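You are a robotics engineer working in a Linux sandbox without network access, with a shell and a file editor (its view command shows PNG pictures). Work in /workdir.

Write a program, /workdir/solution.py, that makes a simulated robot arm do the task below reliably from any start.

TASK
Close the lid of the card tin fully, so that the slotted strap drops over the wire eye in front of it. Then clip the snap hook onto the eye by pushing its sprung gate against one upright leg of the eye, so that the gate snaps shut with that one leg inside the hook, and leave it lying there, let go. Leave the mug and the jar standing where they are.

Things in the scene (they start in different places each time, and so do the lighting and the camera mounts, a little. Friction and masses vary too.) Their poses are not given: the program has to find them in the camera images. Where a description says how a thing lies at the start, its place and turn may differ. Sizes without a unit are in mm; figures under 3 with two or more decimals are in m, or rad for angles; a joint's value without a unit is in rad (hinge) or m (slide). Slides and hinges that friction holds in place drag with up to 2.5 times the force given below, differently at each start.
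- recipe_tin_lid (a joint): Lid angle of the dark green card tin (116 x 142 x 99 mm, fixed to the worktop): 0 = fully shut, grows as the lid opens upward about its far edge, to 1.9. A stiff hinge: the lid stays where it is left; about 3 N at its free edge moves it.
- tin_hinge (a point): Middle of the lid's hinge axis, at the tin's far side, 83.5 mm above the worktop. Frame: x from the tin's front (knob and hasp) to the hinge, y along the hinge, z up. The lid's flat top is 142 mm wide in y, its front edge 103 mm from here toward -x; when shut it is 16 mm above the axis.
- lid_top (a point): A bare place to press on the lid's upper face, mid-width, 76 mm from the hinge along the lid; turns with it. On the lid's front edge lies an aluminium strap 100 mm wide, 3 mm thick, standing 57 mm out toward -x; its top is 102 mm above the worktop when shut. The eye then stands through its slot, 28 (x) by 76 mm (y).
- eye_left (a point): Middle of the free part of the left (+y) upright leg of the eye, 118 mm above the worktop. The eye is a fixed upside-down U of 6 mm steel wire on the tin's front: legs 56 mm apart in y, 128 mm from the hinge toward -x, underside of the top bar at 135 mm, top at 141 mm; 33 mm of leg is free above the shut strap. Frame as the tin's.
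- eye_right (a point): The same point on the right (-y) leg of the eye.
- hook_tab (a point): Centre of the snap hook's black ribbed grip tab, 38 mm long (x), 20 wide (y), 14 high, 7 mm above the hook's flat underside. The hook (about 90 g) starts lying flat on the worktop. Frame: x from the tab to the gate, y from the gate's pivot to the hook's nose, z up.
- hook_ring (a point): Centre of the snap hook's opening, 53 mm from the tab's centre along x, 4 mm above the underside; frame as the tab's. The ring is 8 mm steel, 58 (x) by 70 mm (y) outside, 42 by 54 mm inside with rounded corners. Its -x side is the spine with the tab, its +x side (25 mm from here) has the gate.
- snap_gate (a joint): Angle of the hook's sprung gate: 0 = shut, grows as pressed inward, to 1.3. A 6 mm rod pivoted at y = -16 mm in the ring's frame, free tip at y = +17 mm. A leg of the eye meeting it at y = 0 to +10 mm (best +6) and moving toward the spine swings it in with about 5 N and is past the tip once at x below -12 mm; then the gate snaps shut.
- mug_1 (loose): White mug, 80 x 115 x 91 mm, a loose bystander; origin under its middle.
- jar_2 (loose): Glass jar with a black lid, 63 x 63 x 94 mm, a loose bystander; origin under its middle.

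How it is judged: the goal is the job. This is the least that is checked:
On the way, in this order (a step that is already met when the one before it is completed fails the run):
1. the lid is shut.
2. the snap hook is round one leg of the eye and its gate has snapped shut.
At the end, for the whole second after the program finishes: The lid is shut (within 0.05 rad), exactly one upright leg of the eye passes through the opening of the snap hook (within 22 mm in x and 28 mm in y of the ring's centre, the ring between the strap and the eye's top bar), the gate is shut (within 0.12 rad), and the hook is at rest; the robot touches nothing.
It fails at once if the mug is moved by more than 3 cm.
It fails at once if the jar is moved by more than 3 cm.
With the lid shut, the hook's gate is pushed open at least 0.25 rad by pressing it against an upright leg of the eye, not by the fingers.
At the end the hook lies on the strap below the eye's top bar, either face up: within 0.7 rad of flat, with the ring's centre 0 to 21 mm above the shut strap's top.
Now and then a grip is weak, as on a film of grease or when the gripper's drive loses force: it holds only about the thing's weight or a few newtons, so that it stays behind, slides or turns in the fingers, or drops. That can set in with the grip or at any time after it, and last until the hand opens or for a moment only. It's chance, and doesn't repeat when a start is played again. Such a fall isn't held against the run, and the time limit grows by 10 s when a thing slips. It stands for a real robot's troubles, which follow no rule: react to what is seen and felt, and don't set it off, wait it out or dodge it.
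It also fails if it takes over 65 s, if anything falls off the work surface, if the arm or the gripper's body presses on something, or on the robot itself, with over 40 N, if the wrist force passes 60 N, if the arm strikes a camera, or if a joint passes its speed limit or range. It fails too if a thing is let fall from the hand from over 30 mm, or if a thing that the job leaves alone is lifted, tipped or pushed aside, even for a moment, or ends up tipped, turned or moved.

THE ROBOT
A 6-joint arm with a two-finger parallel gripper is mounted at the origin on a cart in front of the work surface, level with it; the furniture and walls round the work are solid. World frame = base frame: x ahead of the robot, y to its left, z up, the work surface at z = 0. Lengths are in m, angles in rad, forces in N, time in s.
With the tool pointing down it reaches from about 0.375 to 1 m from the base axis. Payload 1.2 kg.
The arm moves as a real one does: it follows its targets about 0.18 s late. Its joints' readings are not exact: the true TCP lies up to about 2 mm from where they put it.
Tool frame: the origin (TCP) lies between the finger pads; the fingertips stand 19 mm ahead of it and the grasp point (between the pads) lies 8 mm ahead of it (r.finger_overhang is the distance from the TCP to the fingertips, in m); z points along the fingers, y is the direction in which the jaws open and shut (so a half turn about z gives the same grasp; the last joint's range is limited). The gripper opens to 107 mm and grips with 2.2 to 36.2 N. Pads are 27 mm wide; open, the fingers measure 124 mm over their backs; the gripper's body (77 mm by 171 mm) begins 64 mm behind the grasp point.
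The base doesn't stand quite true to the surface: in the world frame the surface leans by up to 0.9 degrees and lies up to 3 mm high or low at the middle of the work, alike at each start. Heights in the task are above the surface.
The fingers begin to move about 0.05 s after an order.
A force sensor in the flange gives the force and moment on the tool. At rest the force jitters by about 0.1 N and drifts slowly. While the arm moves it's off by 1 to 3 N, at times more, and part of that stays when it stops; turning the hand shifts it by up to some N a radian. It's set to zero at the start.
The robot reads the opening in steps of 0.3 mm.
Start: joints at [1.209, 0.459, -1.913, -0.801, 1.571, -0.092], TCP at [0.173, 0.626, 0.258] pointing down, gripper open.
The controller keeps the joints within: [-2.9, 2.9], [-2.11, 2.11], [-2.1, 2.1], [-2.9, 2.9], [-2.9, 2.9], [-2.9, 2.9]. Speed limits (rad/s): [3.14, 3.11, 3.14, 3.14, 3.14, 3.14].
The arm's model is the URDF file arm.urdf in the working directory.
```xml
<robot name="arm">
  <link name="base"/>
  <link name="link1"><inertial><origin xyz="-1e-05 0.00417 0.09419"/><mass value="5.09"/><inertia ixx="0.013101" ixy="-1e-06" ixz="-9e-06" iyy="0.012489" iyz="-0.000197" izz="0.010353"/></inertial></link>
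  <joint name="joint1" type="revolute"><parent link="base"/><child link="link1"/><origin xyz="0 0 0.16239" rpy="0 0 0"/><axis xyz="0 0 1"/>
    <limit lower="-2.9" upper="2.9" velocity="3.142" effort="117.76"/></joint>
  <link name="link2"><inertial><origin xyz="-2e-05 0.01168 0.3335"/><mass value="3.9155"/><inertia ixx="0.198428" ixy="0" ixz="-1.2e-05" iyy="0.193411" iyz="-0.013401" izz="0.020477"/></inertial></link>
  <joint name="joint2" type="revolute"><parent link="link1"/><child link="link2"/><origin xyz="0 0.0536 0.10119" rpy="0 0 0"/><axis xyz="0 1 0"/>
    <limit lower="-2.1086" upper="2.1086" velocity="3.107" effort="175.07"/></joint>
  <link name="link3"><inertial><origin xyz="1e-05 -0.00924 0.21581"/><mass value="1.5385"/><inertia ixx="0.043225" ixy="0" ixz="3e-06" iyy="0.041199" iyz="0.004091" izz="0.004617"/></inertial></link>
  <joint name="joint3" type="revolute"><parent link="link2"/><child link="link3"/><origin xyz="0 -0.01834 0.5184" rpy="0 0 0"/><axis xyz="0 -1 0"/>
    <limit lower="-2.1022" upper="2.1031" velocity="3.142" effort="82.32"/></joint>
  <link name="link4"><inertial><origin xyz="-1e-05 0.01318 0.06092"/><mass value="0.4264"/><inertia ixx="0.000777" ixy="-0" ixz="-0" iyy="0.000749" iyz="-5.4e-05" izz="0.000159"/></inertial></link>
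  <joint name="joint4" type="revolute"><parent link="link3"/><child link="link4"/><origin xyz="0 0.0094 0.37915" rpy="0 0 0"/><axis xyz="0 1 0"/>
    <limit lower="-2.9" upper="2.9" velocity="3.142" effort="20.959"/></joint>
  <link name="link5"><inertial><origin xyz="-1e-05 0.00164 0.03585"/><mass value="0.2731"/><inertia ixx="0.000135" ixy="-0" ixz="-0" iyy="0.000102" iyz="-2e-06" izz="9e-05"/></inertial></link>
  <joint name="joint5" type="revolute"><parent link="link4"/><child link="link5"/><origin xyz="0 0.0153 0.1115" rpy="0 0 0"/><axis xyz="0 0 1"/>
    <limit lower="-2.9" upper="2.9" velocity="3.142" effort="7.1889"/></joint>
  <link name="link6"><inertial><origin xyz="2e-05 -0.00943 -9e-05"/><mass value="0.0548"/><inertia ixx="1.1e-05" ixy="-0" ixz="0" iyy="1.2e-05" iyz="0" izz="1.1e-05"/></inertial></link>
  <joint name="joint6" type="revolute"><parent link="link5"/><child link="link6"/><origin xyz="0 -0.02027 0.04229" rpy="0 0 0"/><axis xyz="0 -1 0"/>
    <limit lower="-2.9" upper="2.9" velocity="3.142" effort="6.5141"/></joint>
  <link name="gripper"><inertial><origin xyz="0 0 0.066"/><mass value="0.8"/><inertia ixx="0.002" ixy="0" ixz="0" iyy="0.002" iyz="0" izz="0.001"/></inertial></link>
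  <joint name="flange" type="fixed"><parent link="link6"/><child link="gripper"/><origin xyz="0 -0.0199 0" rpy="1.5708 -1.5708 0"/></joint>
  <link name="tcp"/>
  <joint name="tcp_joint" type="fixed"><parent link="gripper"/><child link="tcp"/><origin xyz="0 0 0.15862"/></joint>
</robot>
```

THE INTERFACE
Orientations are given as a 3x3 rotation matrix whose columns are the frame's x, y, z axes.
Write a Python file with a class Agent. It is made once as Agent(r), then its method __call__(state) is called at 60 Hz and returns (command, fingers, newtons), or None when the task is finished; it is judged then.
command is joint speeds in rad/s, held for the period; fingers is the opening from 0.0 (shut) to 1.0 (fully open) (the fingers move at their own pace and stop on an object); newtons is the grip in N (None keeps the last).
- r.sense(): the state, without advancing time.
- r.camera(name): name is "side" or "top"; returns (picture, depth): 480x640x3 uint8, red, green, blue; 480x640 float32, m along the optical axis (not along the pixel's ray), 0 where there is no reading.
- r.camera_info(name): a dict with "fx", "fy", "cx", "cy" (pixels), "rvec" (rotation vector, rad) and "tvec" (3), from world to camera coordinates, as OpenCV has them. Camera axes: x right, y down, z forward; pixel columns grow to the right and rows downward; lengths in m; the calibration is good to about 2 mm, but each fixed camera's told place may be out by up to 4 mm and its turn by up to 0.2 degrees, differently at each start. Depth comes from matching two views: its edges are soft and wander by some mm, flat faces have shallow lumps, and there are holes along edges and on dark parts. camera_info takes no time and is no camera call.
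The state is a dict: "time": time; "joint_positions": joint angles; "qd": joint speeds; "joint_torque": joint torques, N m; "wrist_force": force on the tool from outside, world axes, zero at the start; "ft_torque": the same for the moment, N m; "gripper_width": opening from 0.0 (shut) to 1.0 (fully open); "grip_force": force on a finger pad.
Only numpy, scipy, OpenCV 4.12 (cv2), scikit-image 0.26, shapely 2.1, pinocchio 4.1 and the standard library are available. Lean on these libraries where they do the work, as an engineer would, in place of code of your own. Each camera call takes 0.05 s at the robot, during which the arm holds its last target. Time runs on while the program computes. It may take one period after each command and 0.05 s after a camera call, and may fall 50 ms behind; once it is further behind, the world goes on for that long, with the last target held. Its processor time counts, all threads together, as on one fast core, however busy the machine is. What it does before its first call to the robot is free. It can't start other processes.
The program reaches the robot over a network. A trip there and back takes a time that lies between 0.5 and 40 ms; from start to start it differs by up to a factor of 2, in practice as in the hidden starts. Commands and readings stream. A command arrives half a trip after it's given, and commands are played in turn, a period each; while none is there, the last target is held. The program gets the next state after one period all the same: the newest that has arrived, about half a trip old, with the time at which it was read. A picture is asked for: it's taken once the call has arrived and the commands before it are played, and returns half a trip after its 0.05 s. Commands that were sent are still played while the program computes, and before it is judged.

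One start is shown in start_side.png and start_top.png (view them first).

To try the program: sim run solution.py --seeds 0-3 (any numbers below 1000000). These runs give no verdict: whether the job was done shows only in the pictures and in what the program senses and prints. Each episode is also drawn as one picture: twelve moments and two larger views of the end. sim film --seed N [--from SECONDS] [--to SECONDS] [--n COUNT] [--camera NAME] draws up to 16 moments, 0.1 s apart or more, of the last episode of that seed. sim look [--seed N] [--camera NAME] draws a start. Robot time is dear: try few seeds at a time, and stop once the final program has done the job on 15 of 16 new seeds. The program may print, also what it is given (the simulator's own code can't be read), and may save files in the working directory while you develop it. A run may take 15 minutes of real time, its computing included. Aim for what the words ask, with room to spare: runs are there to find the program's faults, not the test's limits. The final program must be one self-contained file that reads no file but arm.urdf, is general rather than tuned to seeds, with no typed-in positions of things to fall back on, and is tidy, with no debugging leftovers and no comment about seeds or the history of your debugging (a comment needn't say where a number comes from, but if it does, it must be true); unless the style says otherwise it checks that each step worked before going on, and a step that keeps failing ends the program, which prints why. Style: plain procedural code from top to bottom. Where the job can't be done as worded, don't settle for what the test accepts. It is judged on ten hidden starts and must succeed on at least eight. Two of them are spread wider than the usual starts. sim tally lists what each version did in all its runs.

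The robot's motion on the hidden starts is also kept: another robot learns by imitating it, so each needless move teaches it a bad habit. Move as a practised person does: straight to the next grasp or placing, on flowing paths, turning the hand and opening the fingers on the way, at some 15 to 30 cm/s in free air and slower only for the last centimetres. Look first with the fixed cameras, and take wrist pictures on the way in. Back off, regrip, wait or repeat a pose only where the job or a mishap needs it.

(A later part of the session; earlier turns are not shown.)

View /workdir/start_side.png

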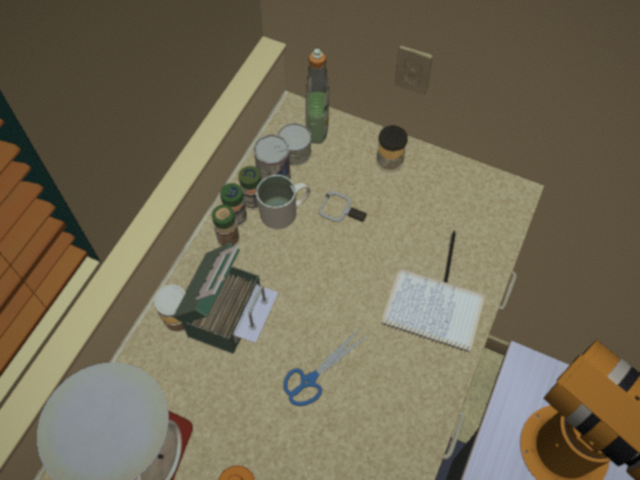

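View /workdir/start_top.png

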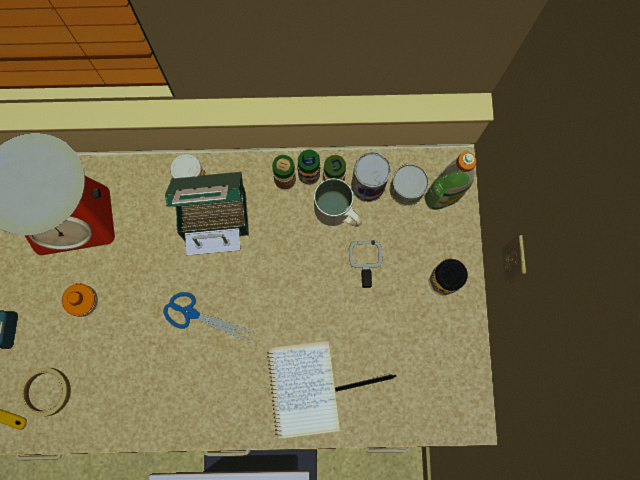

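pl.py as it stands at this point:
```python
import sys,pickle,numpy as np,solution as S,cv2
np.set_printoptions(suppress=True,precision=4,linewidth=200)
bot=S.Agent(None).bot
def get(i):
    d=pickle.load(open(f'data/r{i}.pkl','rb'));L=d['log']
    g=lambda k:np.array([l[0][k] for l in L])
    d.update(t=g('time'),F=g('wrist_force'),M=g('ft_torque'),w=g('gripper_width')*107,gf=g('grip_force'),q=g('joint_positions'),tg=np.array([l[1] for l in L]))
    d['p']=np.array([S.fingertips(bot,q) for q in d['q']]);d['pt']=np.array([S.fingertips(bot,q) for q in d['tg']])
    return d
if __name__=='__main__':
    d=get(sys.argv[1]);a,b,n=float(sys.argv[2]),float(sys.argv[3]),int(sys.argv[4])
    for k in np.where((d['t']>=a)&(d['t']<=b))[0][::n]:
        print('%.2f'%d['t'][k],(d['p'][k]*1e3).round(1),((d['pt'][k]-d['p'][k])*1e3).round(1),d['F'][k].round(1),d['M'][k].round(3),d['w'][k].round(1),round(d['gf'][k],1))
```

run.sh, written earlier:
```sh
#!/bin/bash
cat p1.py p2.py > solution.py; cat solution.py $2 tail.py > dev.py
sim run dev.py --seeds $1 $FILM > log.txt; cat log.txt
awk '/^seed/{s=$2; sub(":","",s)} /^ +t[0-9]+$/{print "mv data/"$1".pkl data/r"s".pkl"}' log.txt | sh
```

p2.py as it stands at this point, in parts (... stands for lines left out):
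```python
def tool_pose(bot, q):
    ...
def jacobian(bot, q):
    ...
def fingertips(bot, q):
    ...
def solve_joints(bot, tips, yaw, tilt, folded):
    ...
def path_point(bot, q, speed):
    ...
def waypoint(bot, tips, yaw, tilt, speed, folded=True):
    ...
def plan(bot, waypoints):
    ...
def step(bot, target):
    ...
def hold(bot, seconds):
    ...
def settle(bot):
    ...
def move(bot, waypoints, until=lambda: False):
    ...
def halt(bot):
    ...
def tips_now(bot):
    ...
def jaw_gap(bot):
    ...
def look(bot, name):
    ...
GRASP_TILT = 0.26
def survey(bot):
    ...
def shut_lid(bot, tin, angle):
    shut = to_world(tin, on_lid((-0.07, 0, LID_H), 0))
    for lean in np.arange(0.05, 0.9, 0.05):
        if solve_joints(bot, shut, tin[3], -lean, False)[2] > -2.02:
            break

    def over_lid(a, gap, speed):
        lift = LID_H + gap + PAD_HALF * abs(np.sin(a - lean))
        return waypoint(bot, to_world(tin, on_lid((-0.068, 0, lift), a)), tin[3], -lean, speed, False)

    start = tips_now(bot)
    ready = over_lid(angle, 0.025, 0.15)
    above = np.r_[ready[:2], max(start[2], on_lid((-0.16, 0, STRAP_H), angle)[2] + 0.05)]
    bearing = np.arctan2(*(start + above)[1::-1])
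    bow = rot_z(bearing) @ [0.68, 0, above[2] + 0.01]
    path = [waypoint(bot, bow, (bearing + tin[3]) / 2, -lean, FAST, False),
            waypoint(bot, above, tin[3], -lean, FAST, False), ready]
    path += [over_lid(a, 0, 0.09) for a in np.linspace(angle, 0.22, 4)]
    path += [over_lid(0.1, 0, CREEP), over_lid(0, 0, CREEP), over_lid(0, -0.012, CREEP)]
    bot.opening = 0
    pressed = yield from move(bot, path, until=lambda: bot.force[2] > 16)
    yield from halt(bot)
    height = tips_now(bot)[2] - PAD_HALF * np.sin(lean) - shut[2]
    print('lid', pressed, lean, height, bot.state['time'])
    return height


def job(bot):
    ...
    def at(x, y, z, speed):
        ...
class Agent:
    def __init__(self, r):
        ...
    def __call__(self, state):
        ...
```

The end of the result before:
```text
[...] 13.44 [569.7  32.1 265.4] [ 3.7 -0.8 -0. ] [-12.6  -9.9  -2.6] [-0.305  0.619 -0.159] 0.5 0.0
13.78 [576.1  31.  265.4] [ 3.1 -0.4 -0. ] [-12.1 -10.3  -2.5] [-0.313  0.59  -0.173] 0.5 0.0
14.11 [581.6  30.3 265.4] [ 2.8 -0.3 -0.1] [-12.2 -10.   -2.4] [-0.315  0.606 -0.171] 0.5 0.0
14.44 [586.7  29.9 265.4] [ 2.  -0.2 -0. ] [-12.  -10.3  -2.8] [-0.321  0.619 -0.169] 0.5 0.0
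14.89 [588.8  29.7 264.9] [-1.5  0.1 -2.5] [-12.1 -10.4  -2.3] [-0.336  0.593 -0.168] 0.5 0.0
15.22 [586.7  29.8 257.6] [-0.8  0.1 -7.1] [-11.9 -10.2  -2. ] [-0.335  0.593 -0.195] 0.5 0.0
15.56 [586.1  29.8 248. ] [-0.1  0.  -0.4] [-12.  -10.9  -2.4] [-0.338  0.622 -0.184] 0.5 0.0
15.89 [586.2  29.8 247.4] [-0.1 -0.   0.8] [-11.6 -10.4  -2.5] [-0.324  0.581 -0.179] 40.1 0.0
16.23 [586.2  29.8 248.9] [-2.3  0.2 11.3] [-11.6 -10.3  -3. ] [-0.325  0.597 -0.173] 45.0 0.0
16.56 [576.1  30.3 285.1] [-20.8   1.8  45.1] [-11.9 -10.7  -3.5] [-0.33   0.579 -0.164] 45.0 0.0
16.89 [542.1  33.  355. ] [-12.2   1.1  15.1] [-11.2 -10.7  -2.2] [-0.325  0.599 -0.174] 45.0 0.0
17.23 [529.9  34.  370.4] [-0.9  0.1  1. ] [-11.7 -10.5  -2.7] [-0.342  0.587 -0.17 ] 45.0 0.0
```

```bash
cd /workdir; python3 - <<'E'
s=open('p2.py').read()
a=s.index('    start = tips_now(bot)\n'); b=s.index('    path += [over_lid(a, 0, 0.09)')
s=s[:a]+'''    start = tips_now(bot)
    ready = over_lid(angle, 0.025, 0.15)
    above = np.r_[ready[:2], on_lid((-0.16, 0, STRAP_H), angle)[2] + 0.09]
    first, last = np.arctan2(start[1], start[0]), np.arctan2(above[1], above[0])
    path = []
    for share in (0.1, 0.5):
        bearing = first + share * (last - first)
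        path.append(waypoint(bot, rot_z(bearing) @ [0.64, 0, 0.38], first + share * (tin[3] - first),
                             -share * lean, FAST, False))
    path += [waypoint(bot, above, tin[3], -lean, FAST, False), ready]
'''+s[b:]
s=s.replace('''    pressed = yield from move(bot, path, until=lambda: bot.force[2] > 16)
''','''    def pressing():
        if tips_now(bot)[2] > ready[2]:
            bot.zero = bot.force
        return bot.force[2] - bot.zero[2] > 15
    pressed = yield from move(bot, path, until=pressing)
''')
open('p2.py','w').write(s)
E
./run.sh 0; python3 pl.py 0 3 7 4
```

```text
seed 0: ran (21.94 s, 1.18 s of it while the program computed)
  peaks (forces smoothed over 0.04 s; joint_speed as a share of its limit): {'wrist_N': 24.02, 'joint_speed': 0.64}
  printed:
    tin [array([ 0.74506681, -0.00306569, -0.0786699 ,  0.52910059]), array([ 0.73709917,  0.00371666, -0.06945766,  0.53640491])] hooks [array([ 0.54514816, -0.16677346,  0.002     ,  0.28183469]), array([ 0.54601824, -0.16629721,  0.002     ,  0.28062088])] [-0.00467647 -0.00614115]
    lid True 0.05 -0.0015910485559259696 6.7333
    table True [ 0.00024673 -0.0001119  -0.00076726] 11.7167
    gap 0.019910659423004868
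    seen [ 0.54600893 -0.16504111  0.002       0.29114057] 1.0
    [ 0.0518211   0.00184273 -0.00255125]
    seen2 [ 0.0001499  -0.00230474  0.         -0.00428846] 0.8421052631578947 14.8333
    push True -0.020094007888851732 18.0167
    down True 0.10047257700677892 18.8333
    t1370015
seed 0 drawn, picture: /workdir/pics/film_14_0.png
1 run
3.00 [430.9 444.  380.4] [ 38.1 -40.1  -7.6] [ 4.3 -3.5  0.2] [-0.072 -0.179 -0.043] 0.5 0.0
3.07 [444.2 430.9 379.2] [ 37.  -41.   -8.6] [ 5.  -1.9  0.1] [-0.069 -0.199 -0.035] 0.5 0.0
3.13 [457.  417.5 377.5] [ 35.9 -41.9  -9.4] [ 5.  -2.5 -0.4] [-0.108 -0.184 -0.032] 0.5 0.0
3.20 [469.5 403.7 375.6] [ 34.8 -42.7 -10.1] [ 5.1 -3.2 -0.2] [-0.103 -0.219 -0.045] 0.5 0.0
3.27 [481.6 389.7 373.4] [ 33.8 -43.4 -10.8] [ 6.  -3.   0.4] [-0.103 -0.223 -0.039] 0.5 0.0
3.33 [493.4 375.4 371. ] [ 32.8 -44.  -11.5] [ 6.2 -3.6 -0.7] [-0.122 -0.234 -0.031] 0.5 0.0
3.40 [504.8 360.9 368.3] [ 31.8 -44.6 -12.2] [ 5.6 -3.9  0.2] [-0.122 -0.236 -0.05 ] 0.5 0.0
3.47 [516.  346.2 365.5] [ 30.8 -45.1 -12.8] [ 6.  -3.5 -0.3] [-0.12  -0.235 -0.045] 0.5 0.0
3.53 [526.8 331.3 362.4] [ 29.9 -45.6 -13.4] [ 7.2 -3.8 -1.2] [-0.136 -0.242 -0.047] 0.5 0.0
3.60 [537.2 316.2 359.1] [ 29.  -46.1 -13.9] [ 6.1 -4.3 -1.2] [-0.15  -0.243 -0.042] 0.5 0.0
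3.67 [547.4 300.9 355.6] [ 28.1 -46.5 -14.4] [ 6.6 -4.7 -0.5] [-0.166 -0.259 -0.061] 0.5 0.0
3.73 [557.3 285.5 352. ] [ 27.3 -46.9 -14.9] [ 7.1 -4.8 -0.4] [-0.159 -0.27  -0.07 ] 0.5 0.0
3.80 [566.9 269.9 348.2] [ 26.5 -47.2 -15.4] [ 7.5 -5.5  0.1] [-0.178 -0.272 -0.05 ] 0.5 0.0
3.87 [576.2 254.2 344.2] [ 25.7 -47.5 -15.8] [ 7.8 -5.3 -0.7] [-0.188 -0.277 -0.051] 0.5 0.0
3.93 [585.3 238.4 340.1] [ 25.  -47.8 -16.2] [ 6.9 -5.3 -1.2] [-0.202 -0.272 -0.057] 0.5 0.0
4.00 [594.  222.5 335.6] [ 24.6 -47.9 -16.5] [ 6.8 -5.4 -0.5] [-0.213 -0.302 -0.058] 0.5 0.0
4.07 [602.3 206.4 330.9] [ 24.5 -47.8 -16.7] [ 7.7 -6.6  0.8] [-0.225 -0.291 -0.057] 0.5 0.0
4.13 [610.6 190.4 326.3] [ 24.3 -47.7 -17.3] [ 7.9 -8.4 -0.4] [-0.237 -0.3   -0.054] 0.5 0.0
4.20 [618.9 174.4 321.6] [ 24.1 -47.4 -18. ] [ 8.4 -7.5  0.4] [-0.242 -0.313 -0.069] 0.5 0.0
4.27 [627.2 158.4 316.7] [ 23.8 -47.1 -18.9] [ 8.2 -7.8 -0.1] [-0.271 -0.305 -0.074] 0.5 0.0
4.33 [635.4 142.5 311.5] [ 23.5 -46.6 -19.8] [ 7.6 -7.5 -0.3] [-0.27  -0.301 -0.077] 0.5 0.0
4.40 [643.5 126.8 306.1] [ 23.2 -45.9 -20.9] [ 7.3 -7.4 -0.2] [-0.285 -0.305 -0.068] 0.5 0.0
4.47 [651.5 111.2 300.4] [ 22.8 -45.1 -22.2] [ 8.  -7.4 -1.1] [-0.292 -0.317 -0.079] 0.5 0.0
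4.53 [659.4  95.9 294.3] [ 22.2 -44.  -23.7] [ 8.5 -7.6 -1. ] [-0.295 -0.328 -0.078] 0.5 0.0
4.60 [667.1  80.8 287.8] [ 21.4 -42.5 -25.5] [ 8.7 -8.2 -0.3] [-0.31  -0.316 -0.094] 0.5 0.0
4.67 [674.6  66.2 280.7] [ 20.3 -40.4 -28. ] [ 8.3 -9.8 -0.9] [-0.303 -0.312 -0.094] 0.5 0.0
4.73 [681.9  52.  273. ] [ 18.6 -37.1 -31.2] [ 8.8 -9.7  0.2] [-0.344 -0.322 -0.076] 0.5 0.0
4.80 [688.9  38.7 264.4] [ 15.7 -31.8 -35.2] [ 8.2 -9.7 -0.6] [-0.352 -0.33  -0.076] 0.5 0.0
4.87 [695.2  26.5 254.4] [ 11.2 -23.1 -39.2] [  8.7 -10.3   0.1] [-0.383 -0.327 -0.078] 0.5 0.0
4.93 [700.4  16.2 242.9] [  6.2 -13.3 -41.5] [ 9.2 -9.5  0.1] [-0.397 -0.347 -0.085] 0.5 0.0
5.00 [704.3   9.  230.4] [  1.9  -6.1 -41.8] [  9.1 -10.8  -0. ] [-0.413 -0.353 -0.103] 0.5 0.0
5.07 [706.3   5.  217. ] [ -0.7  -2.1 -40.1] [  8.8 -11.   -1.1] [-0.397 -0.35  -0.091] 0.5 0.0
5.13 [706.8   3.3 203.6] [ -2.2  -0.3 -37.3] [  7.6 -10.6  -1.3] [-0.381 -0.335 -0.086] 0.5 0.0
5.20 [706.7   2.7 191. ] [ -3.7   0.4 -34.2] [  8.4 -10.7  -1.2] [-0.376 -0.341 -0.086] 0.5 0.0
5.27 [706.2   2.6 179.4] [ -5.9   0.8 -30.8] [  9.  -10.8  -0.4] [-0.377 -0.337 -0.097] 0.5 0.0
5.33 [705.1   2.6 168.7] [ -8.4   1.  -26.6] [  8.5 -10.1  -0.8] [-0.369 -0.35  -0.087] 0.5 0.0
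5.40 [703.2   2.7 159.2] [-10.2   1.2 -22.5] [ 8.2 -9.6 -1.4] [-0.371 -0.346 -0.095] 0.5 0.0
5.47 [700.4   2.9 151. ] [-11.2   1.2 -19.1] [  8.3 -10.   -0.6] [-0.348 -0.351 -0.092] 0.5 0.0
5.53 [697.2   3.2 144.3] [-11.6   1.3 -17.2] [  8.8 -10.3  -0.6] [-0.371 -0.351 -0.101] 0.5 0.0
5.60 [693.6   3.5 138.7] [-11.3   1.2 -16.5] [  8.2 -10.2  -0.3] [-0.357 -0.342 -0.093] 0.5 0.0
5.67 [690.6   3.7 134.2] [-11.1   1.2 -17.2] [  7.7 -10.3   4.8] [-0.403  0.014 -0.093] 0.5 1.7
5.73 [687.1   4.  129.5] [ -9.5   1.  -16.8] [  7.4 -11.1   5.2] [-0.501  0.099 -0.089] 0.5 1.7
5.80 [683.6   4.2 124. ] [ -7.2   0.9 -14.4] [  6.7 -11.1   3.8] [-0.568  0.136 -0.077] 0.5 1.6
5.87 [680.6   4.5 118.6] [ -5.    0.7 -11. ] [  7.  -11.8   3.4] [-0.648  0.079 -0.054] 0.5 1.5
5.93 [678.5   4.6 113.9] [-3.3  0.6 -7.7] [  7.5 -11.4   2.6] [-0.688  0.012 -0.054] 0.5 1.4
6.00 [677.1   4.7 110.4] [-2.3  0.6 -5.4] [  7.9 -11.6   2.5] [-0.72  -0.059 -0.056] 0.5 1.3
6.07 [676.2   4.7 108.1] [-1.8  0.6 -4.1] [  7.7 -11.8   2.2] [-0.767 -0.102 -0.064] 0.5 1.2
6.13 [675.8   4.8 106.6] [-1.6  0.5 -3.6] [  7.6 -12.1   1.7] [-0.786 -0.156 -0.054] 0.5 1.1
6.20 [675.4   4.8 105.5] [-1.4  0.5 -3.4] [  8.2 -12.1   1.9] [-0.789 -0.211 -0.042] 0.5 1.1
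6.27 [675.1   4.8 104.5] [-1.3  0.5 -3.5] [  8.2 -12.5   1.6] [-0.776 -0.239 -0.049] 0.5 1.0
6.33 [674.8   4.9 103.6] [-1.2  0.4 -3.5] [  8.3 -12.2   1.8] [-0.791 -0.249 -0.059] 0.5 1.0
6.40 [674.6   4.9 102.5] [-1.   0.4 -3.5] [  8.2 -12.3   1.7] [-0.788 -0.24  -0.057] 0.5 1.1
6.47 [674.3   5.  101.4] [-0.8  0.3 -3.4] [  7.  -12.    3.1] [-0.765 -0.078 -0.102] 0.5 1.6
6.53 [674.    5.  100.4] [-0.5  0.3 -3.3] [  6.3 -12.1   3.5] [-0.744  0.071 -0.114] 0.5 1.7
6.60 [673.7   5.1  99.3] [-0.3  0.3 -3.2] [  5.7 -12.    3.5] [-0.724  0.227 -0.103] 0.5 1.9
6.67 [673.7   5.1  98.6] [-0.3  0.3 -3.5] [ -3.5 -11.6  17.7] [-0.677  2.026 -0.134] 0.5 9.2
6.73 [673.7   5.   98.6] [-0.  0. -0.] [ -4.1 -11.4  18.4] [-0.677  2.16  -0.107] 0.5 9.2
6.80 [673.7   5.1  98.5] [-0.  -0.   1.3] [ -5.2 -10.8  20.2] [-0.537  2.292 -0.11 ] 0.8 10.2
6.87 [674.1   8.4  98.7] [-0.4 -3.4  4.2] [ 5.7  2.1 11.3] [ 1.74   0.14  -0.129] 8.8 5.8
6.93 [674.2   7.5  98.9] [-0.6 -2.6  8.6] [ 8.9 -6.8  3.2] [ 0.214 -0.415 -0.071] 21.5 1.8
7.00 [673.2   6.8  99.3] [ 0.2 -2.1 16.2] [ 8.3 -9.7 -1. ] [-0.385 -0.323 -0.087] 35.2 0.0
```

View /workdir/pics/film_14_0.png

```bash
cd /workdir; python3 pl.py 0 10.2 13.5 5; echo; python3 pl.py 0 14.5 20.5 4; cat > pv.py <<'E'
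from pl import *
import sys
rows=[]
for i in sys.argv[1:]:
  d=get(i);T=[]
  for n,t,q,(im,dep) in d['pics'][2:]:
    v=S.make_view(S.make_camera(d['info'][n]),im,dep);p=S.fingertips(bot,q)
    c=np.clip(S.project(v,p+[.04,0,-.02*(p[2]>.16)*4]).astype(int)-60,0,[520,360]);o=cv2.resize(im[c[1]:c[1]+120,c[0]:c[0]+120],None,fx=4,fy=4,interpolation=2)
    cv2.putText(o,'%s %s %.1f'%(i,n,t),(3,15),0,.5,(255,255,0));T.append(o)
  rows+=T
while len(rows)%4: rows.append(rows[0]*0)
cv2.imwrite('z.png',np.vstack([np.hstack(rows[i:i+4]) for i in range(0,len(rows),4)])[...,::-1])
E
python3 pv.py 0
```

View /workdir/z.png

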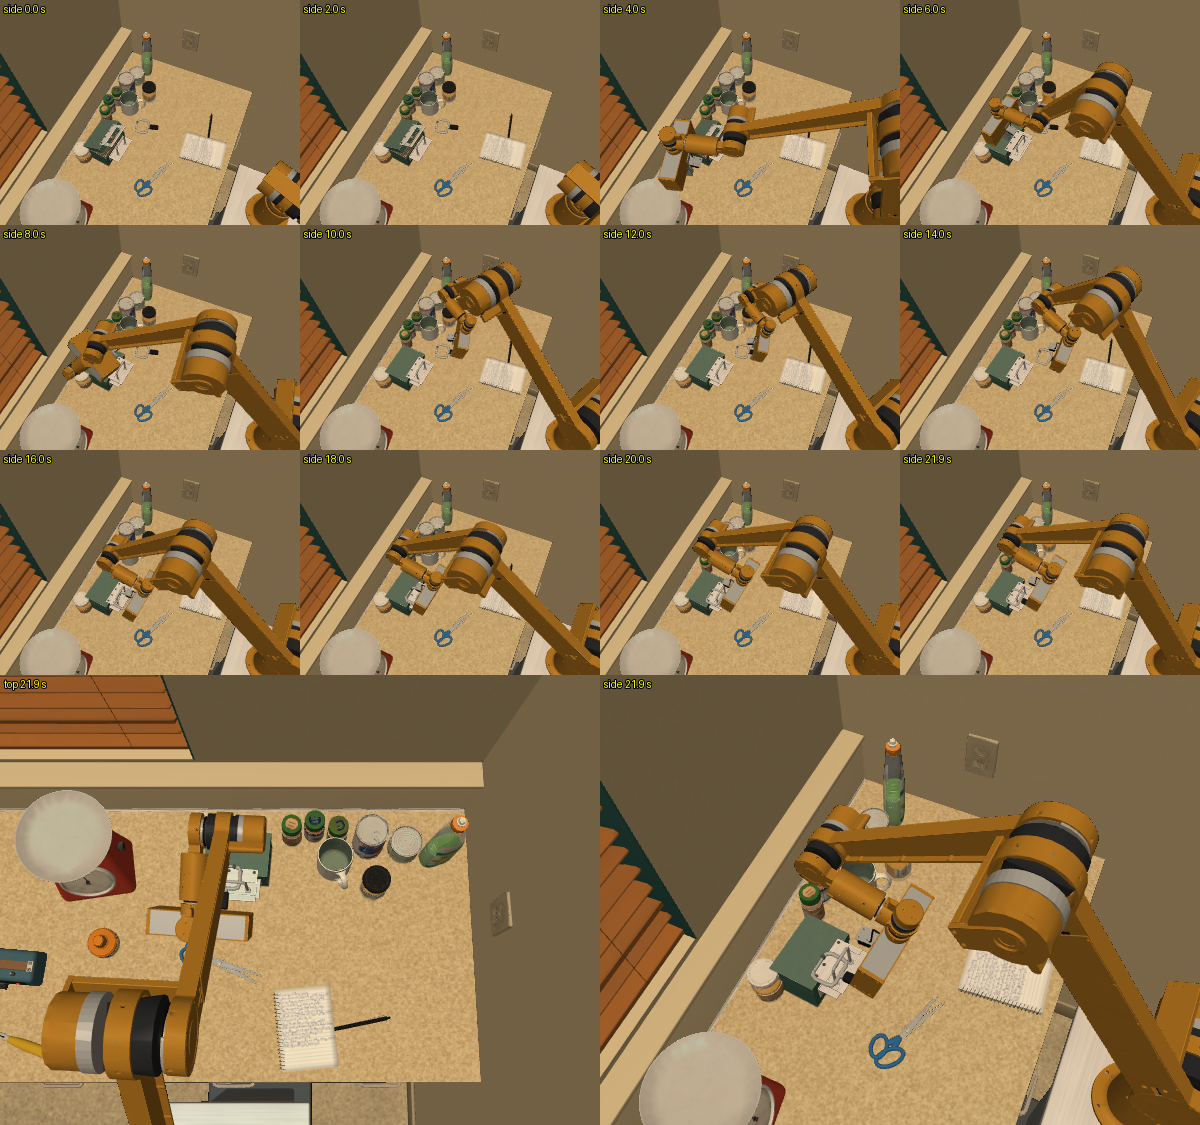

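```text
10.20 [ 547.8 -166.1   18.1] [-0.2  0.1 -4.3] [-11.3 -13.7  -2.9] [-0.512  0.563 -0.19 ] 49.9 0.0
10.28 [ 547.7 -166.1   15.4] [-0.2  0.1 -1.6] [-10.9 -13.8  -2.7] [-0.526  0.589 -0.187] 49.9 0.0
10.37 [ 547.8 -166.1   14.5] [-0.3  0.1 -0.7] [-11.4 -13.9  -2.3] [-0.508  0.573 -0.193] 49.9 0.0
10.45 [ 547.9 -166.2   14.4] [-0.4  0.2 -0.9] [-11.2 -13.7  -2.5] [-0.507  0.566 -0.202] 49.9 0.0
10.53 [ 548.  -166.2   14.3] [-0.4  0.2 -1.5] [-11.  -13.7  -2.4] [-0.519  0.565 -0.2  ] 49.9 0.0
10.62 [ 548.  -166.2   13.9] [-0.4  0.2 -2. ] [-11.1 -13.8  -2.1] [-0.52   0.574 -0.207] 49.9 0.0
10.70 [ 547.9 -166.2   13.2] [-0.4  0.2 -2.1] [-10.7 -13.8  -2.2] [-0.516  0.579 -0.195] 49.9 0.0
10.78 [ 547.8 -166.1   12.3] [-0.3  0.2 -2.1] [-11.4 -14.1  -2.2] [-0.512  0.574 -0.207] 49.9 0.0
10.87 [ 547.7 -166.1   11.4] [-0.2  0.1 -2. ] [-11.2 -13.7  -2.2] [-0.511  0.566 -0.191] 49.9 0.0
10.95 [ 547.7 -166.1   10.5] [-0.2  0.1 -1.9] [-11.1 -13.7  -2.4] [-0.502  0.562 -0.202] 49.9 0.0
11.03 [ 547.7 -166.     9.7] [-0.2  0.1 -1.9] [-11.2 -13.9  -2.3] [-0.518  0.569 -0.189] 49.9 0.0
11.12 [ 547.6 -166.     8.8] [-0.1  0.1 -1.9] [-11.5 -14.   -2.6] [-0.514  0.568 -0.194] 49.9 0.0
11.20 [ 547.6 -166.     8. ] [-0.1  0.  -1.9] [-11.3 -13.6  -2.6] [-0.506  0.579 -0.198] 49.9 0.0
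11.28 [ 547.6 -166.     7.2] [-0.1  0.  -1.9] [-11.4 -13.9  -2.7] [-0.503  0.587 -0.2  ] 49.9 0.0
11.37 [ 547.6 -166.     6.4] [-0.1  0.1 -1.9] [-11.7 -13.8  -2.5] [-0.503  0.585 -0.197] 49.9 0.0
11.45 [ 547.7 -166.1    5.5] [-0.2  0.1 -1.9] [-11.5 -13.7  -2.7] [-0.528  0.563 -0.191] 49.9 0.0
11.53 [ 547.7 -166.1    4.7] [-0.2  0.1 -1.9] [-11.5 -13.8  -2.2] [-0.498  0.564 -0.198] 49.9 0.0
11.62 [ 547.8 -166.1    3.9] [-0.2  0.1 -1.9] [-11.5 -13.7  -2.6] [-0.514  0.569 -0.203] 49.9 0.0
11.70 [ 547.8 -166.1    3.1] [-0.3  0.1 -2. ] [-11.2 -13.9   0.2] [-0.579  0.437 -0.197] 49.9 1.5
11.78 [ 547.8 -166.1    2.9] [-0.   0.   0.2] [-11.6 -13.5   5.2] [-0.569  0.422 -0.193] 49.9 3.8
11.87 [ 547.8 -166.1    2.9] [-0.2  0.1  1. ] [-12.6 -13.5   5.5] [-0.526  0.478 -0.181] 49.9 3.9
11.95 [ 547.8 -166.1    2.9] [-0.3  0.1  1.6] [-11.9 -13.5   3.6] [-0.545  0.465 -0.191] 49.9 3.2
12.03 [ 547.8 -166.1    3.1] [-0.3  0.1  1.4] [-12.1 -13.5  -0.1] [-0.474  0.657 -0.189] 49.9 1.3
12.12 [ 547.9 -166.4    3.3] [-0.4  0.4  1.2] [-10.8 -13.8  -2.5] [-0.532  0.556 -0.195] 41.4 0.1
12.20 [ 548.  -166.3    3.6] [-0.5  0.4  1. ] [-10.9 -13.7  -2.5] [-0.517  0.576 -0.192] 25.6 0.0
12.28 [ 548.  -166.3    3.8] [-0.5  0.3  0.8] [-11.3 -13.7  -3.7] [-0.536  0.669 -0.191] 19.9 29.7
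12.37 [ 547.9 -166.2    4. ] [-0.4  0.2  0.6] [-11.  -13.7  -3.6] [-0.52   0.666 -0.194] 19.9 29.7
12.45 [ 547.9 -166.2    4.1] [-0.3  0.2  0.4] [-11.4 -13.7  -3.5] [-0.525  0.666 -0.189] 19.9 29.7
12.53 [ 547.8 -166.2    4.3] [-0.3  0.2  0.2] [-11.1 -13.4  -3.5] [-0.52   0.652 -0.196] 19.9 29.7
12.62 [ 547.8 -166.2    4.4] [-0.3  0.2  0.1] [-11.  -13.6  -3.5] [-0.535  0.669 -0.204] 19.9 29.7
12.70 [ 547.8 -166.2    4.5] [-0.3  0.2  0.1] [-11.  -13.5  -3.7] [-0.534  0.67  -0.194] 19.9 29.7
12.78 [ 547.8 -166.2    4.5] [-0.3  0.2  0.1] [-11.2 -13.6  -3.5] [-0.515  0.665 -0.196] 19.9 29.7
12.98 [ 547.8 -166.2    4.5] [-0.3  0.3  1.9] [-11.2 -13.5  -3.5] [-0.535  0.664 -0.186] 19.9 29.7
13.07 [ 547.7 -166.2    4.7] [-0.3  0.3  6.1] [-10.7 -13.4  -3.8] [-0.537  0.667 -0.2  ] 19.9 29.7
13.15 [ 547.6 -166.1    6.2] [-0.2  0.5 12.9] [-10.7 -13.8  -4.1] [-0.521  0.666 -0.196] 19.9 29.7
13.23 [ 547.4 -166.1    9.9] [-0.6  1.4 23.2] [-11.1 -13.7  -4.5] [-0.548  0.672 -0.199] 19.9 29.7
13.32 [ 547.1 -165.8   17.2] [-1.8  3.7 34.5] [-11.  -14.3  -4.5] [-0.544  0.707 -0.203] 19.9 29.7
13.40 [ 546.6 -164.9   29.4] [-4.4  8.4 43.9] [-11.1 -13.8  -4.7] [-0.543  0.699 -0.202] 19.9 29.7
13.48 [ 545.4 -162.7   46.3] [-8.7 15.6 47.4] [-11.8 -13.4  -4.3] [-0.572  0.673 -0.202] 19.9 29.7

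14.50 [488.6  28.  121.9] [ 4.7 10.8 -4.4] [-11.7  -9.4  -3.3] [-0.274  0.683 -0.163] 19.9 29.7
14.57 [490.8  33.4 120.5] [ 2.7  5.5 -3.1] [-11.8 -10.4  -3.3] [-0.284  0.69  -0.171] 19.9 29.7
14.63 [492.2  36.3 119.4] [ 1.2  2.6 -2. ] [-11.8 -10.6  -3.9] [-0.292  0.677 -0.168] 19.9 29.7
14.70 [493.   37.6 118.6] [ 0.5  1.3 -1.2] [-11.7 -10.4  -3.7] [-0.297  0.685 -0.182] 19.9 29.7
14.77 [493.3  38.  118.1] [ 0.1  0.9 -0.7] [-11.7 -10.3  -3.6] [-0.318  0.683 -0.175] 19.9 29.7
14.83 [493.5  38.1 118. ] [-0.1  0.8 -0.5] [-12.2 -10.5  -3.7] [-0.316  0.68  -0.18 ] 19.9 29.7
15.02 [493.7  38.4 117.7] [ 0.4  0.5 -0.3] [-12.2 -10.6  -3.7] [-0.317  0.693 -0.178] 19.9 29.7
15.08 [493.8  38.5 117.6] [ 2.7  0.2 -0.2] [-12.2 -10.2  -3.5] [-0.327  0.699 -0.167] 19.9 29.7
15.15 [494.1  38.6 117.6] [ 6.7 -0.2 -0.2] [-12.7 -10.4  -3.7] [-0.331  0.719 -0.171] 19.9 29.7
15.22 [495.5  38.6 117.8] [10.6 -0.6 -0.3] [-12.3 -10.4  -3.7] [-0.319  0.726 -0.15 ] 19.9 29.7
15.28 [498.4  38.5 117.8] [12.9 -0.9 -0.4] [-12.2 -10.2  -3.6] [-0.309  0.713 -0.176] 19.9 29.7
15.35 [502.5  38.3 117.8] [13.8 -1.1 -0.4] [-12.1 -10.7  -3.8] [-0.32   0.711 -0.176] 19.9 29.7
15.42 [507.2  38.1 117.5] [13.9 -1.3 -0.1] [-12.7 -10.6  -3.3] [-0.316  0.704 -0.178] 19.9 29.7
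15.48 [512.1  37.9 117.3] [13.7 -1.4  0.1] [-12.6 -10.2  -3.3] [-0.322  0.71  -0.182] 19.9 29.7
15.55 [516.9  37.5 117.2] [13.2 -1.3  0.2] [-12.2 -11.   -4.1] [-0.316  0.692 -0.159] 19.9 29.7
15.62 [521.7  37.1 117.2] [12.3 -1.2  0.2] [-11.1 -10.5  -3.2] [-0.31   0.677 -0.17 ] 19.9 29.7
15.68 [526.1  36.7 117.2] [11.1 -1.1  0.3] [-11.2 -10.2  -3.8] [-0.3   0.7  -0.19] 19.9 29.7
15.75 [530.3  36.3 117.2] [ 9.8 -1.   0.2] [-11.5 -10.5  -3.8] [-0.31   0.699 -0.169] 19.9 29.7
15.82 [534.   36.  117.2] [ 8.7 -1.   0.2] [-12.2 -10.3  -3.7] [-0.302  0.796 -0.159] 19.9 29.7
15.88 [536.9  35.6 117.3] [ 8.2 -0.9  0.2] [-13.1 -10.3  -3.7] [-0.329  0.939 -0.193] 19.9 29.7
15.95 [539.7  35.4 117.3] [ 7.5 -0.9  0.2] [-13.6  -9.8  -3.7] [-0.302  1.016 -0.167] 19.9 29.7
16.02 [542.3  35.1 117.3] [ 7.  -0.9  0.1] [-14.1 -10.4  -3.6] [-0.34   1.051 -0.201] 19.9 29.7
16.08 [544.8  34.7 117.3] [ 6.5 -0.9  0.1] [-13.8 -10.9  -3.7] [-0.376  1.081 -0.225] 19.9 29.7
16.15 [547.1  34.3 117.4] [ 6.2 -0.8  0. ] [-14.1 -10.9  -3.9] [-0.417  1.099 -0.24 ] 19.9 29.7
16.22 [549.3  33.9 117.4] [ 5.9 -0.8 -0. ] [-14.3 -11.1  -3.5] [-0.443  1.099 -0.261] 19.9 29.7
16.28 [551.5  33.6 117.4] [ 5.8 -0.8 -0. ] [-14.5 -11.1  -3.8] [-0.475  1.1   -0.273] 19.9 29.7
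16.35 [553.5  33.2 117.5] [ 5.6 -0.8 -0.1] [-14.4 -11.4  -3.4] [-0.516  1.117 -0.291] 19.9 29.7
16.42 [555.6  32.9 117.5] [ 5.5 -0.9 -0.1] [-14.3 -11.9  -3.6] [-0.529  1.096 -0.303] 19.9 29.7
16.48 [557.6  32.5 117.5] [ 5.3 -0.8 -0. ] [-13.6 -11.7  -3.9] [-0.561  1.052 -0.322] 19.9 29.7
16.55 [559.6  32.1 117.5] [ 5.  -0.8 -0. ] [-13.7 -11.5  -3.6] [-0.625  0.992 -0.347] 19.9 29.8
16.62 [561.7  31.6 117.5] [ 4.7 -0.7 -0.1] [-13.1 -12.6  -3.7] [-0.733  0.883 -0.414] 19.9 29.8
16.68 [563.8  31.1 117.5] [ 4.1 -0.5 -0.1] [-11.9 -13.6  -3.8] [-1.007  0.564 -0.566] 19.9 29.8
16.75 [565.6  31.5 117.5] [ 3.8 -1.3 -0.1] [-12.3  -9.9  -3.7] [-0.308  0.699 -0.172] 19.9 29.7
16.82 [567.1  31.3 117.5] [ 3.7 -1.4 -0.1] [-11.8 -10.1  -3.8] [-0.321  0.696 -0.178] 19.9 29.7
16.88 [568.5  31.  117.5] [ 3.6 -1.4 -0.1] [-11.6 -10.5  -3.5] [-0.315  0.696 -0.169] 19.9 29.7
16.95 [569.9  30.6 117.4] [ 3.5 -1.2 -0. ] [-11.9 -10.7  -3.7] [-0.331  0.705 -0.19 ] 19.9 29.7
17.02 [571.3  30.2 117.4] [ 3.3 -1.  -0. ] [-12.  -10.3  -3.6] [-0.317  0.698 -0.186] 19.9 29.7
17.08 [572.5  29.9 117.4] [ 3.2 -0.8 -0. ] [-11.9 -10.3  -3.1] [-0.302  0.686 -0.176] 19.9 29.7
17.15 [573.8  29.6 117.5] [ 3.1 -0.7 -0. ] [-12.4 -10.4  -3.5] [-0.325  0.694 -0.173] 19.9 29.7
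17.22 [575.   29.4 117.4] [ 3.  -0.6 -0. ] [-12.  -10.3  -3.8] [-0.305  0.69  -0.188] 19.9 29.7
17.28 [576.1  29.2 117.4] [ 2.9 -0.5 -0. ] [-12.  -10.1  -3.6] [-0.325  0.698 -0.169] 19.9 29.7
17.35 [577.2  29.  117.4] [ 2.9 -0.4 -0. ] [-12.  -10.5  -3.9] [-0.328  0.697 -0.165] 19.9 29.7
17.42 [578.4  28.9 117.4] [ 2.8 -0.4 -0. ] [-12.2 -10.6  -4.1] [-0.317  0.713 -0.178] 19.9 29.7
17.48 [579.4  28.7 117.4] [ 2.8 -0.3 -0. ] [-12.1 -10.5  -4.2] [-0.327  0.703 -0.167] 19.9 29.7
17.55 [580.5  28.6 117.4] [ 2.8 -0.3 -0. ] [-12.  -10.4  -4.2] [-0.324  0.694 -0.182] 19.9 29.7
17.62 [581.5  28.5 117.4] [ 2.7 -0.3 -0. ] [-12.2 -10.4  -4.2] [-0.313  0.705 -0.185] 19.9 29.7
17.68 [582.5  28.4 117.4] [ 2.8 -0.3 -0. ] [-14.2 -10.2  -3.8] [-0.297  0.992 -0.163] 19.9 29.7
17.75 [582.6  28.4 117.5] [ 3.6 -0.3 -0. ] [-16.3 -10.1  -3.2] [-0.272  1.399 -0.148] 19.9 29.7
17.82 [582.8  28.4 117.4] [ 4.5 -0.4  0. ] [-19.7 -10.1  -2.1] [-0.256  1.961 -0.121] 19.9 29.7
17.88 [582.8  28.4 117.3] [ 5.2 -0.5  0.1] [-22.   -9.7  -1.9] [-0.229  2.386 -0.104] 19.9 29.7
17.95 [582.9  28.4 117.3] [ 5.6 -0.5  0.1] [-24.2  -9.4  -1.4] [-0.19   2.789 -0.088] 19.9 29.7
18.02 [583.   28.4 117.2] [-0.  -0.   0.1] [-26.4  -9.3  -1.4] [-0.151  3.149 -0.054] 19.9 29.7
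18.20 [582.8  28.4 116.8] [-0.  -0.   0.1] [-17.7  -9.5  -2.7] [-0.162  1.685 -0.088] 19.9 29.7
18.27 [582.7  28.4 116.6] [-0.7  0.  -1.6] [-16.4  -9.6  -2.8] [-0.237  1.434 -0.125] 19.9 29.7
18.33 [582.7  28.4 116.2] [-1.5  0.1 -4.1] [-15.6 -10.3  -2.5] [-0.243  1.35  -0.122] 19.9 29.7
18.40 [582.6  28.4 115.3] [-2.   0.1 -5.9] [-14.5 -10.1  -2.7] [-0.268  1.184 -0.132] 19.9 29.7
18.47 [582.5  28.4 113.6] [-2.1  0.1 -6.7] [-12.9 -10.4  -3.4] [-0.304  0.897 -0.153] 19.9 29.7
18.53 [582.3  28.4 111.9] [-2.2  0.1 -7.1] [-12.  -10.3  -2.9] [-0.321  0.695 -0.174] 19.9 29.7
18.60 [582.   28.4 110.1] [-2.   0.1 -7.2] [-12.3 -10.1  -3.1] [-0.335  0.686 -0.168] 19.9 29.7
18.67 [581.6  28.4 107.9] [-1.5  0.1 -6.6] [-12.1 -10.3  -3.7] [-0.307  0.695 -0.167] 19.9 29.7
18.73 [581.2  28.4 105.6] [-1.2  0.1 -5.6] [-11.9 -10.   -3.3] [-0.319  0.696 -0.164] 19.9 29.7
18.80 [580.9  28.4 104. ] [-0.3  0.  -1.4] [-11.2 -10.1  11.8] [-0.362 -0.309 -0.177] 19.9 29.8
18.87 [580.9  28.4 103.9] [ 0.  -0.   0.2] [-12.5 -10.   14.9] [-0.352 -0.207 -0.169] 19.9 29.8
18.93 [581.4  28.3 103.3] [-0.5  0.1  0.8] [-11.6 -10.2  -3.1] [-0.329  0.585 -0.175] 23.3 0.0
19.00 [581.5  28.3 103.1] [-0.5  0.1  1. ] [-11.9 -10.7  -2.5] [-0.316  0.59  -0.178] 34.4 0.0
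19.07 [581.2  28.3 103.2] [-0.3  0.1  0.9] [-11.9 -10.4  -2.7] [-0.326  0.587 -0.169] 42.4 0.0
19.13 [581.   28.3 103.3] [-0.1  0.1  0.8] [-11.5 -10.3  -2.4] [-0.321  0.579 -0.152] 44.5 0.0
19.20 [580.9  28.4 103.3] [0.  0.1 0.8] [-11.6 -10.5  -2.5] [-0.335  0.587 -0.174] 44.7 0.0
19.27 [580.9  28.3 103.4] [-0.   0.1  0.9] [-11.7 -10.2  -2.6] [-0.319  0.596 -0.175] 45.0 0.0
19.33 [581.   28.4 103.4] [-0.3  0.1  2.2] [-12.  -10.2  -3. ] [-0.317  0.596 -0.169] 45.0 0.0
19.40 [581.   28.4 103.6] [-1.   0.1  5.7] [-11.9 -10.6  -2.8] [-0.324  0.595 -0.168] 45.0 0.0
19.47 [580.8  28.4 104.4] [-2.4  0.2 11.7] [-12.  -10.3  -2.9] [-0.332  0.598 -0.172] 45.0 0.0
19.53 [580.5  28.4 106.5] [-4.8  0.4 19.2] [-11.8 -10.3  -3.2] [-0.31   0.582 -0.175] 45.0 0.0
19.60 [579.8  28.4 110.9] [-8.4  0.7 27.3] [-11.2 -10.   -3.6] [-0.305  0.58  -0.174] 45.0 0.0
19.67 [577.9  28.5 118. ] [-12.9   1.1  35.1] [-11.8  -9.9  -3.9] [-0.314  0.587 -0.174] 45.0 0.0
19.73 [574.7  28.7 128. ] [-17.7   1.5  41.5] [-11.8 -10.2  -3. ] [-0.319  0.588 -0.17 ] 45.0 0.0
19.80 [570.   29.  140.6] [-21.8   1.9  44.3] [-11.8  -9.8  -3.3] [-0.313  0.56  -0.177] 45.0 0.0
19.87 [563.9  29.3 155.3] [-23.6   2.1  42.7] [-12.1 -11.4  -3.7] [-0.329  0.579 -0.175] 45.0 0.0
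19.93 [556.6  29.7 170.8] [-22.9   2.2  37.4] [-11.9 -10.3  -2.9] [-0.324  0.591 -0.169] 45.0 0.0
20.00 [549.   30.3 185.6] [-20.4   2.   30. ] [-11.5 -10.1  -2.8] [-0.308  0.598 -0.164] 45.0 0.0
20.07 [541.8  30.9 198.4] [-16.4   1.7  21.7] [-11.4 -10.4  -3.1] [-0.323  0.579 -0.177] 45.0 0.0
20.13 [535.6  31.4 208.7] [-11.8   1.3  13.7] [-11.7 -10.7  -2.2] [-0.303  0.603 -0.161] 45.0 0.0
20.20 [530.9  31.8 215.8] [-7.7  0.9  7.5] [-11.9 -10.6  -2. ] [-0.328  0.613 -0.173] 45.0 0.0
20.27 [527.6  32.1 220. ] [-4.5  0.6  3.4] [-11.8 -10.5  -2.5] [-0.317  0.598 -0.166] 45.0 0.0
20.33 [525.6  32.3 221.9] [-2.5  0.4  1.5] [-11.7 -10.3  -2.5] [-0.318  0.601 -0.163] 45.0 0.0
20.40 [524.5  32.5 222.5] [-1.4  0.2  1. ] [-11.9 -10.5  -2.6] [-0.328  0.6   -0.169] 45.0 0.0
20.47 [524.   32.6 222.4] [-0.8  0.1  1. ] [-11.6 -10.7  -2.8] [-0.335  0.581 -0.163] 45.0 0.0
```

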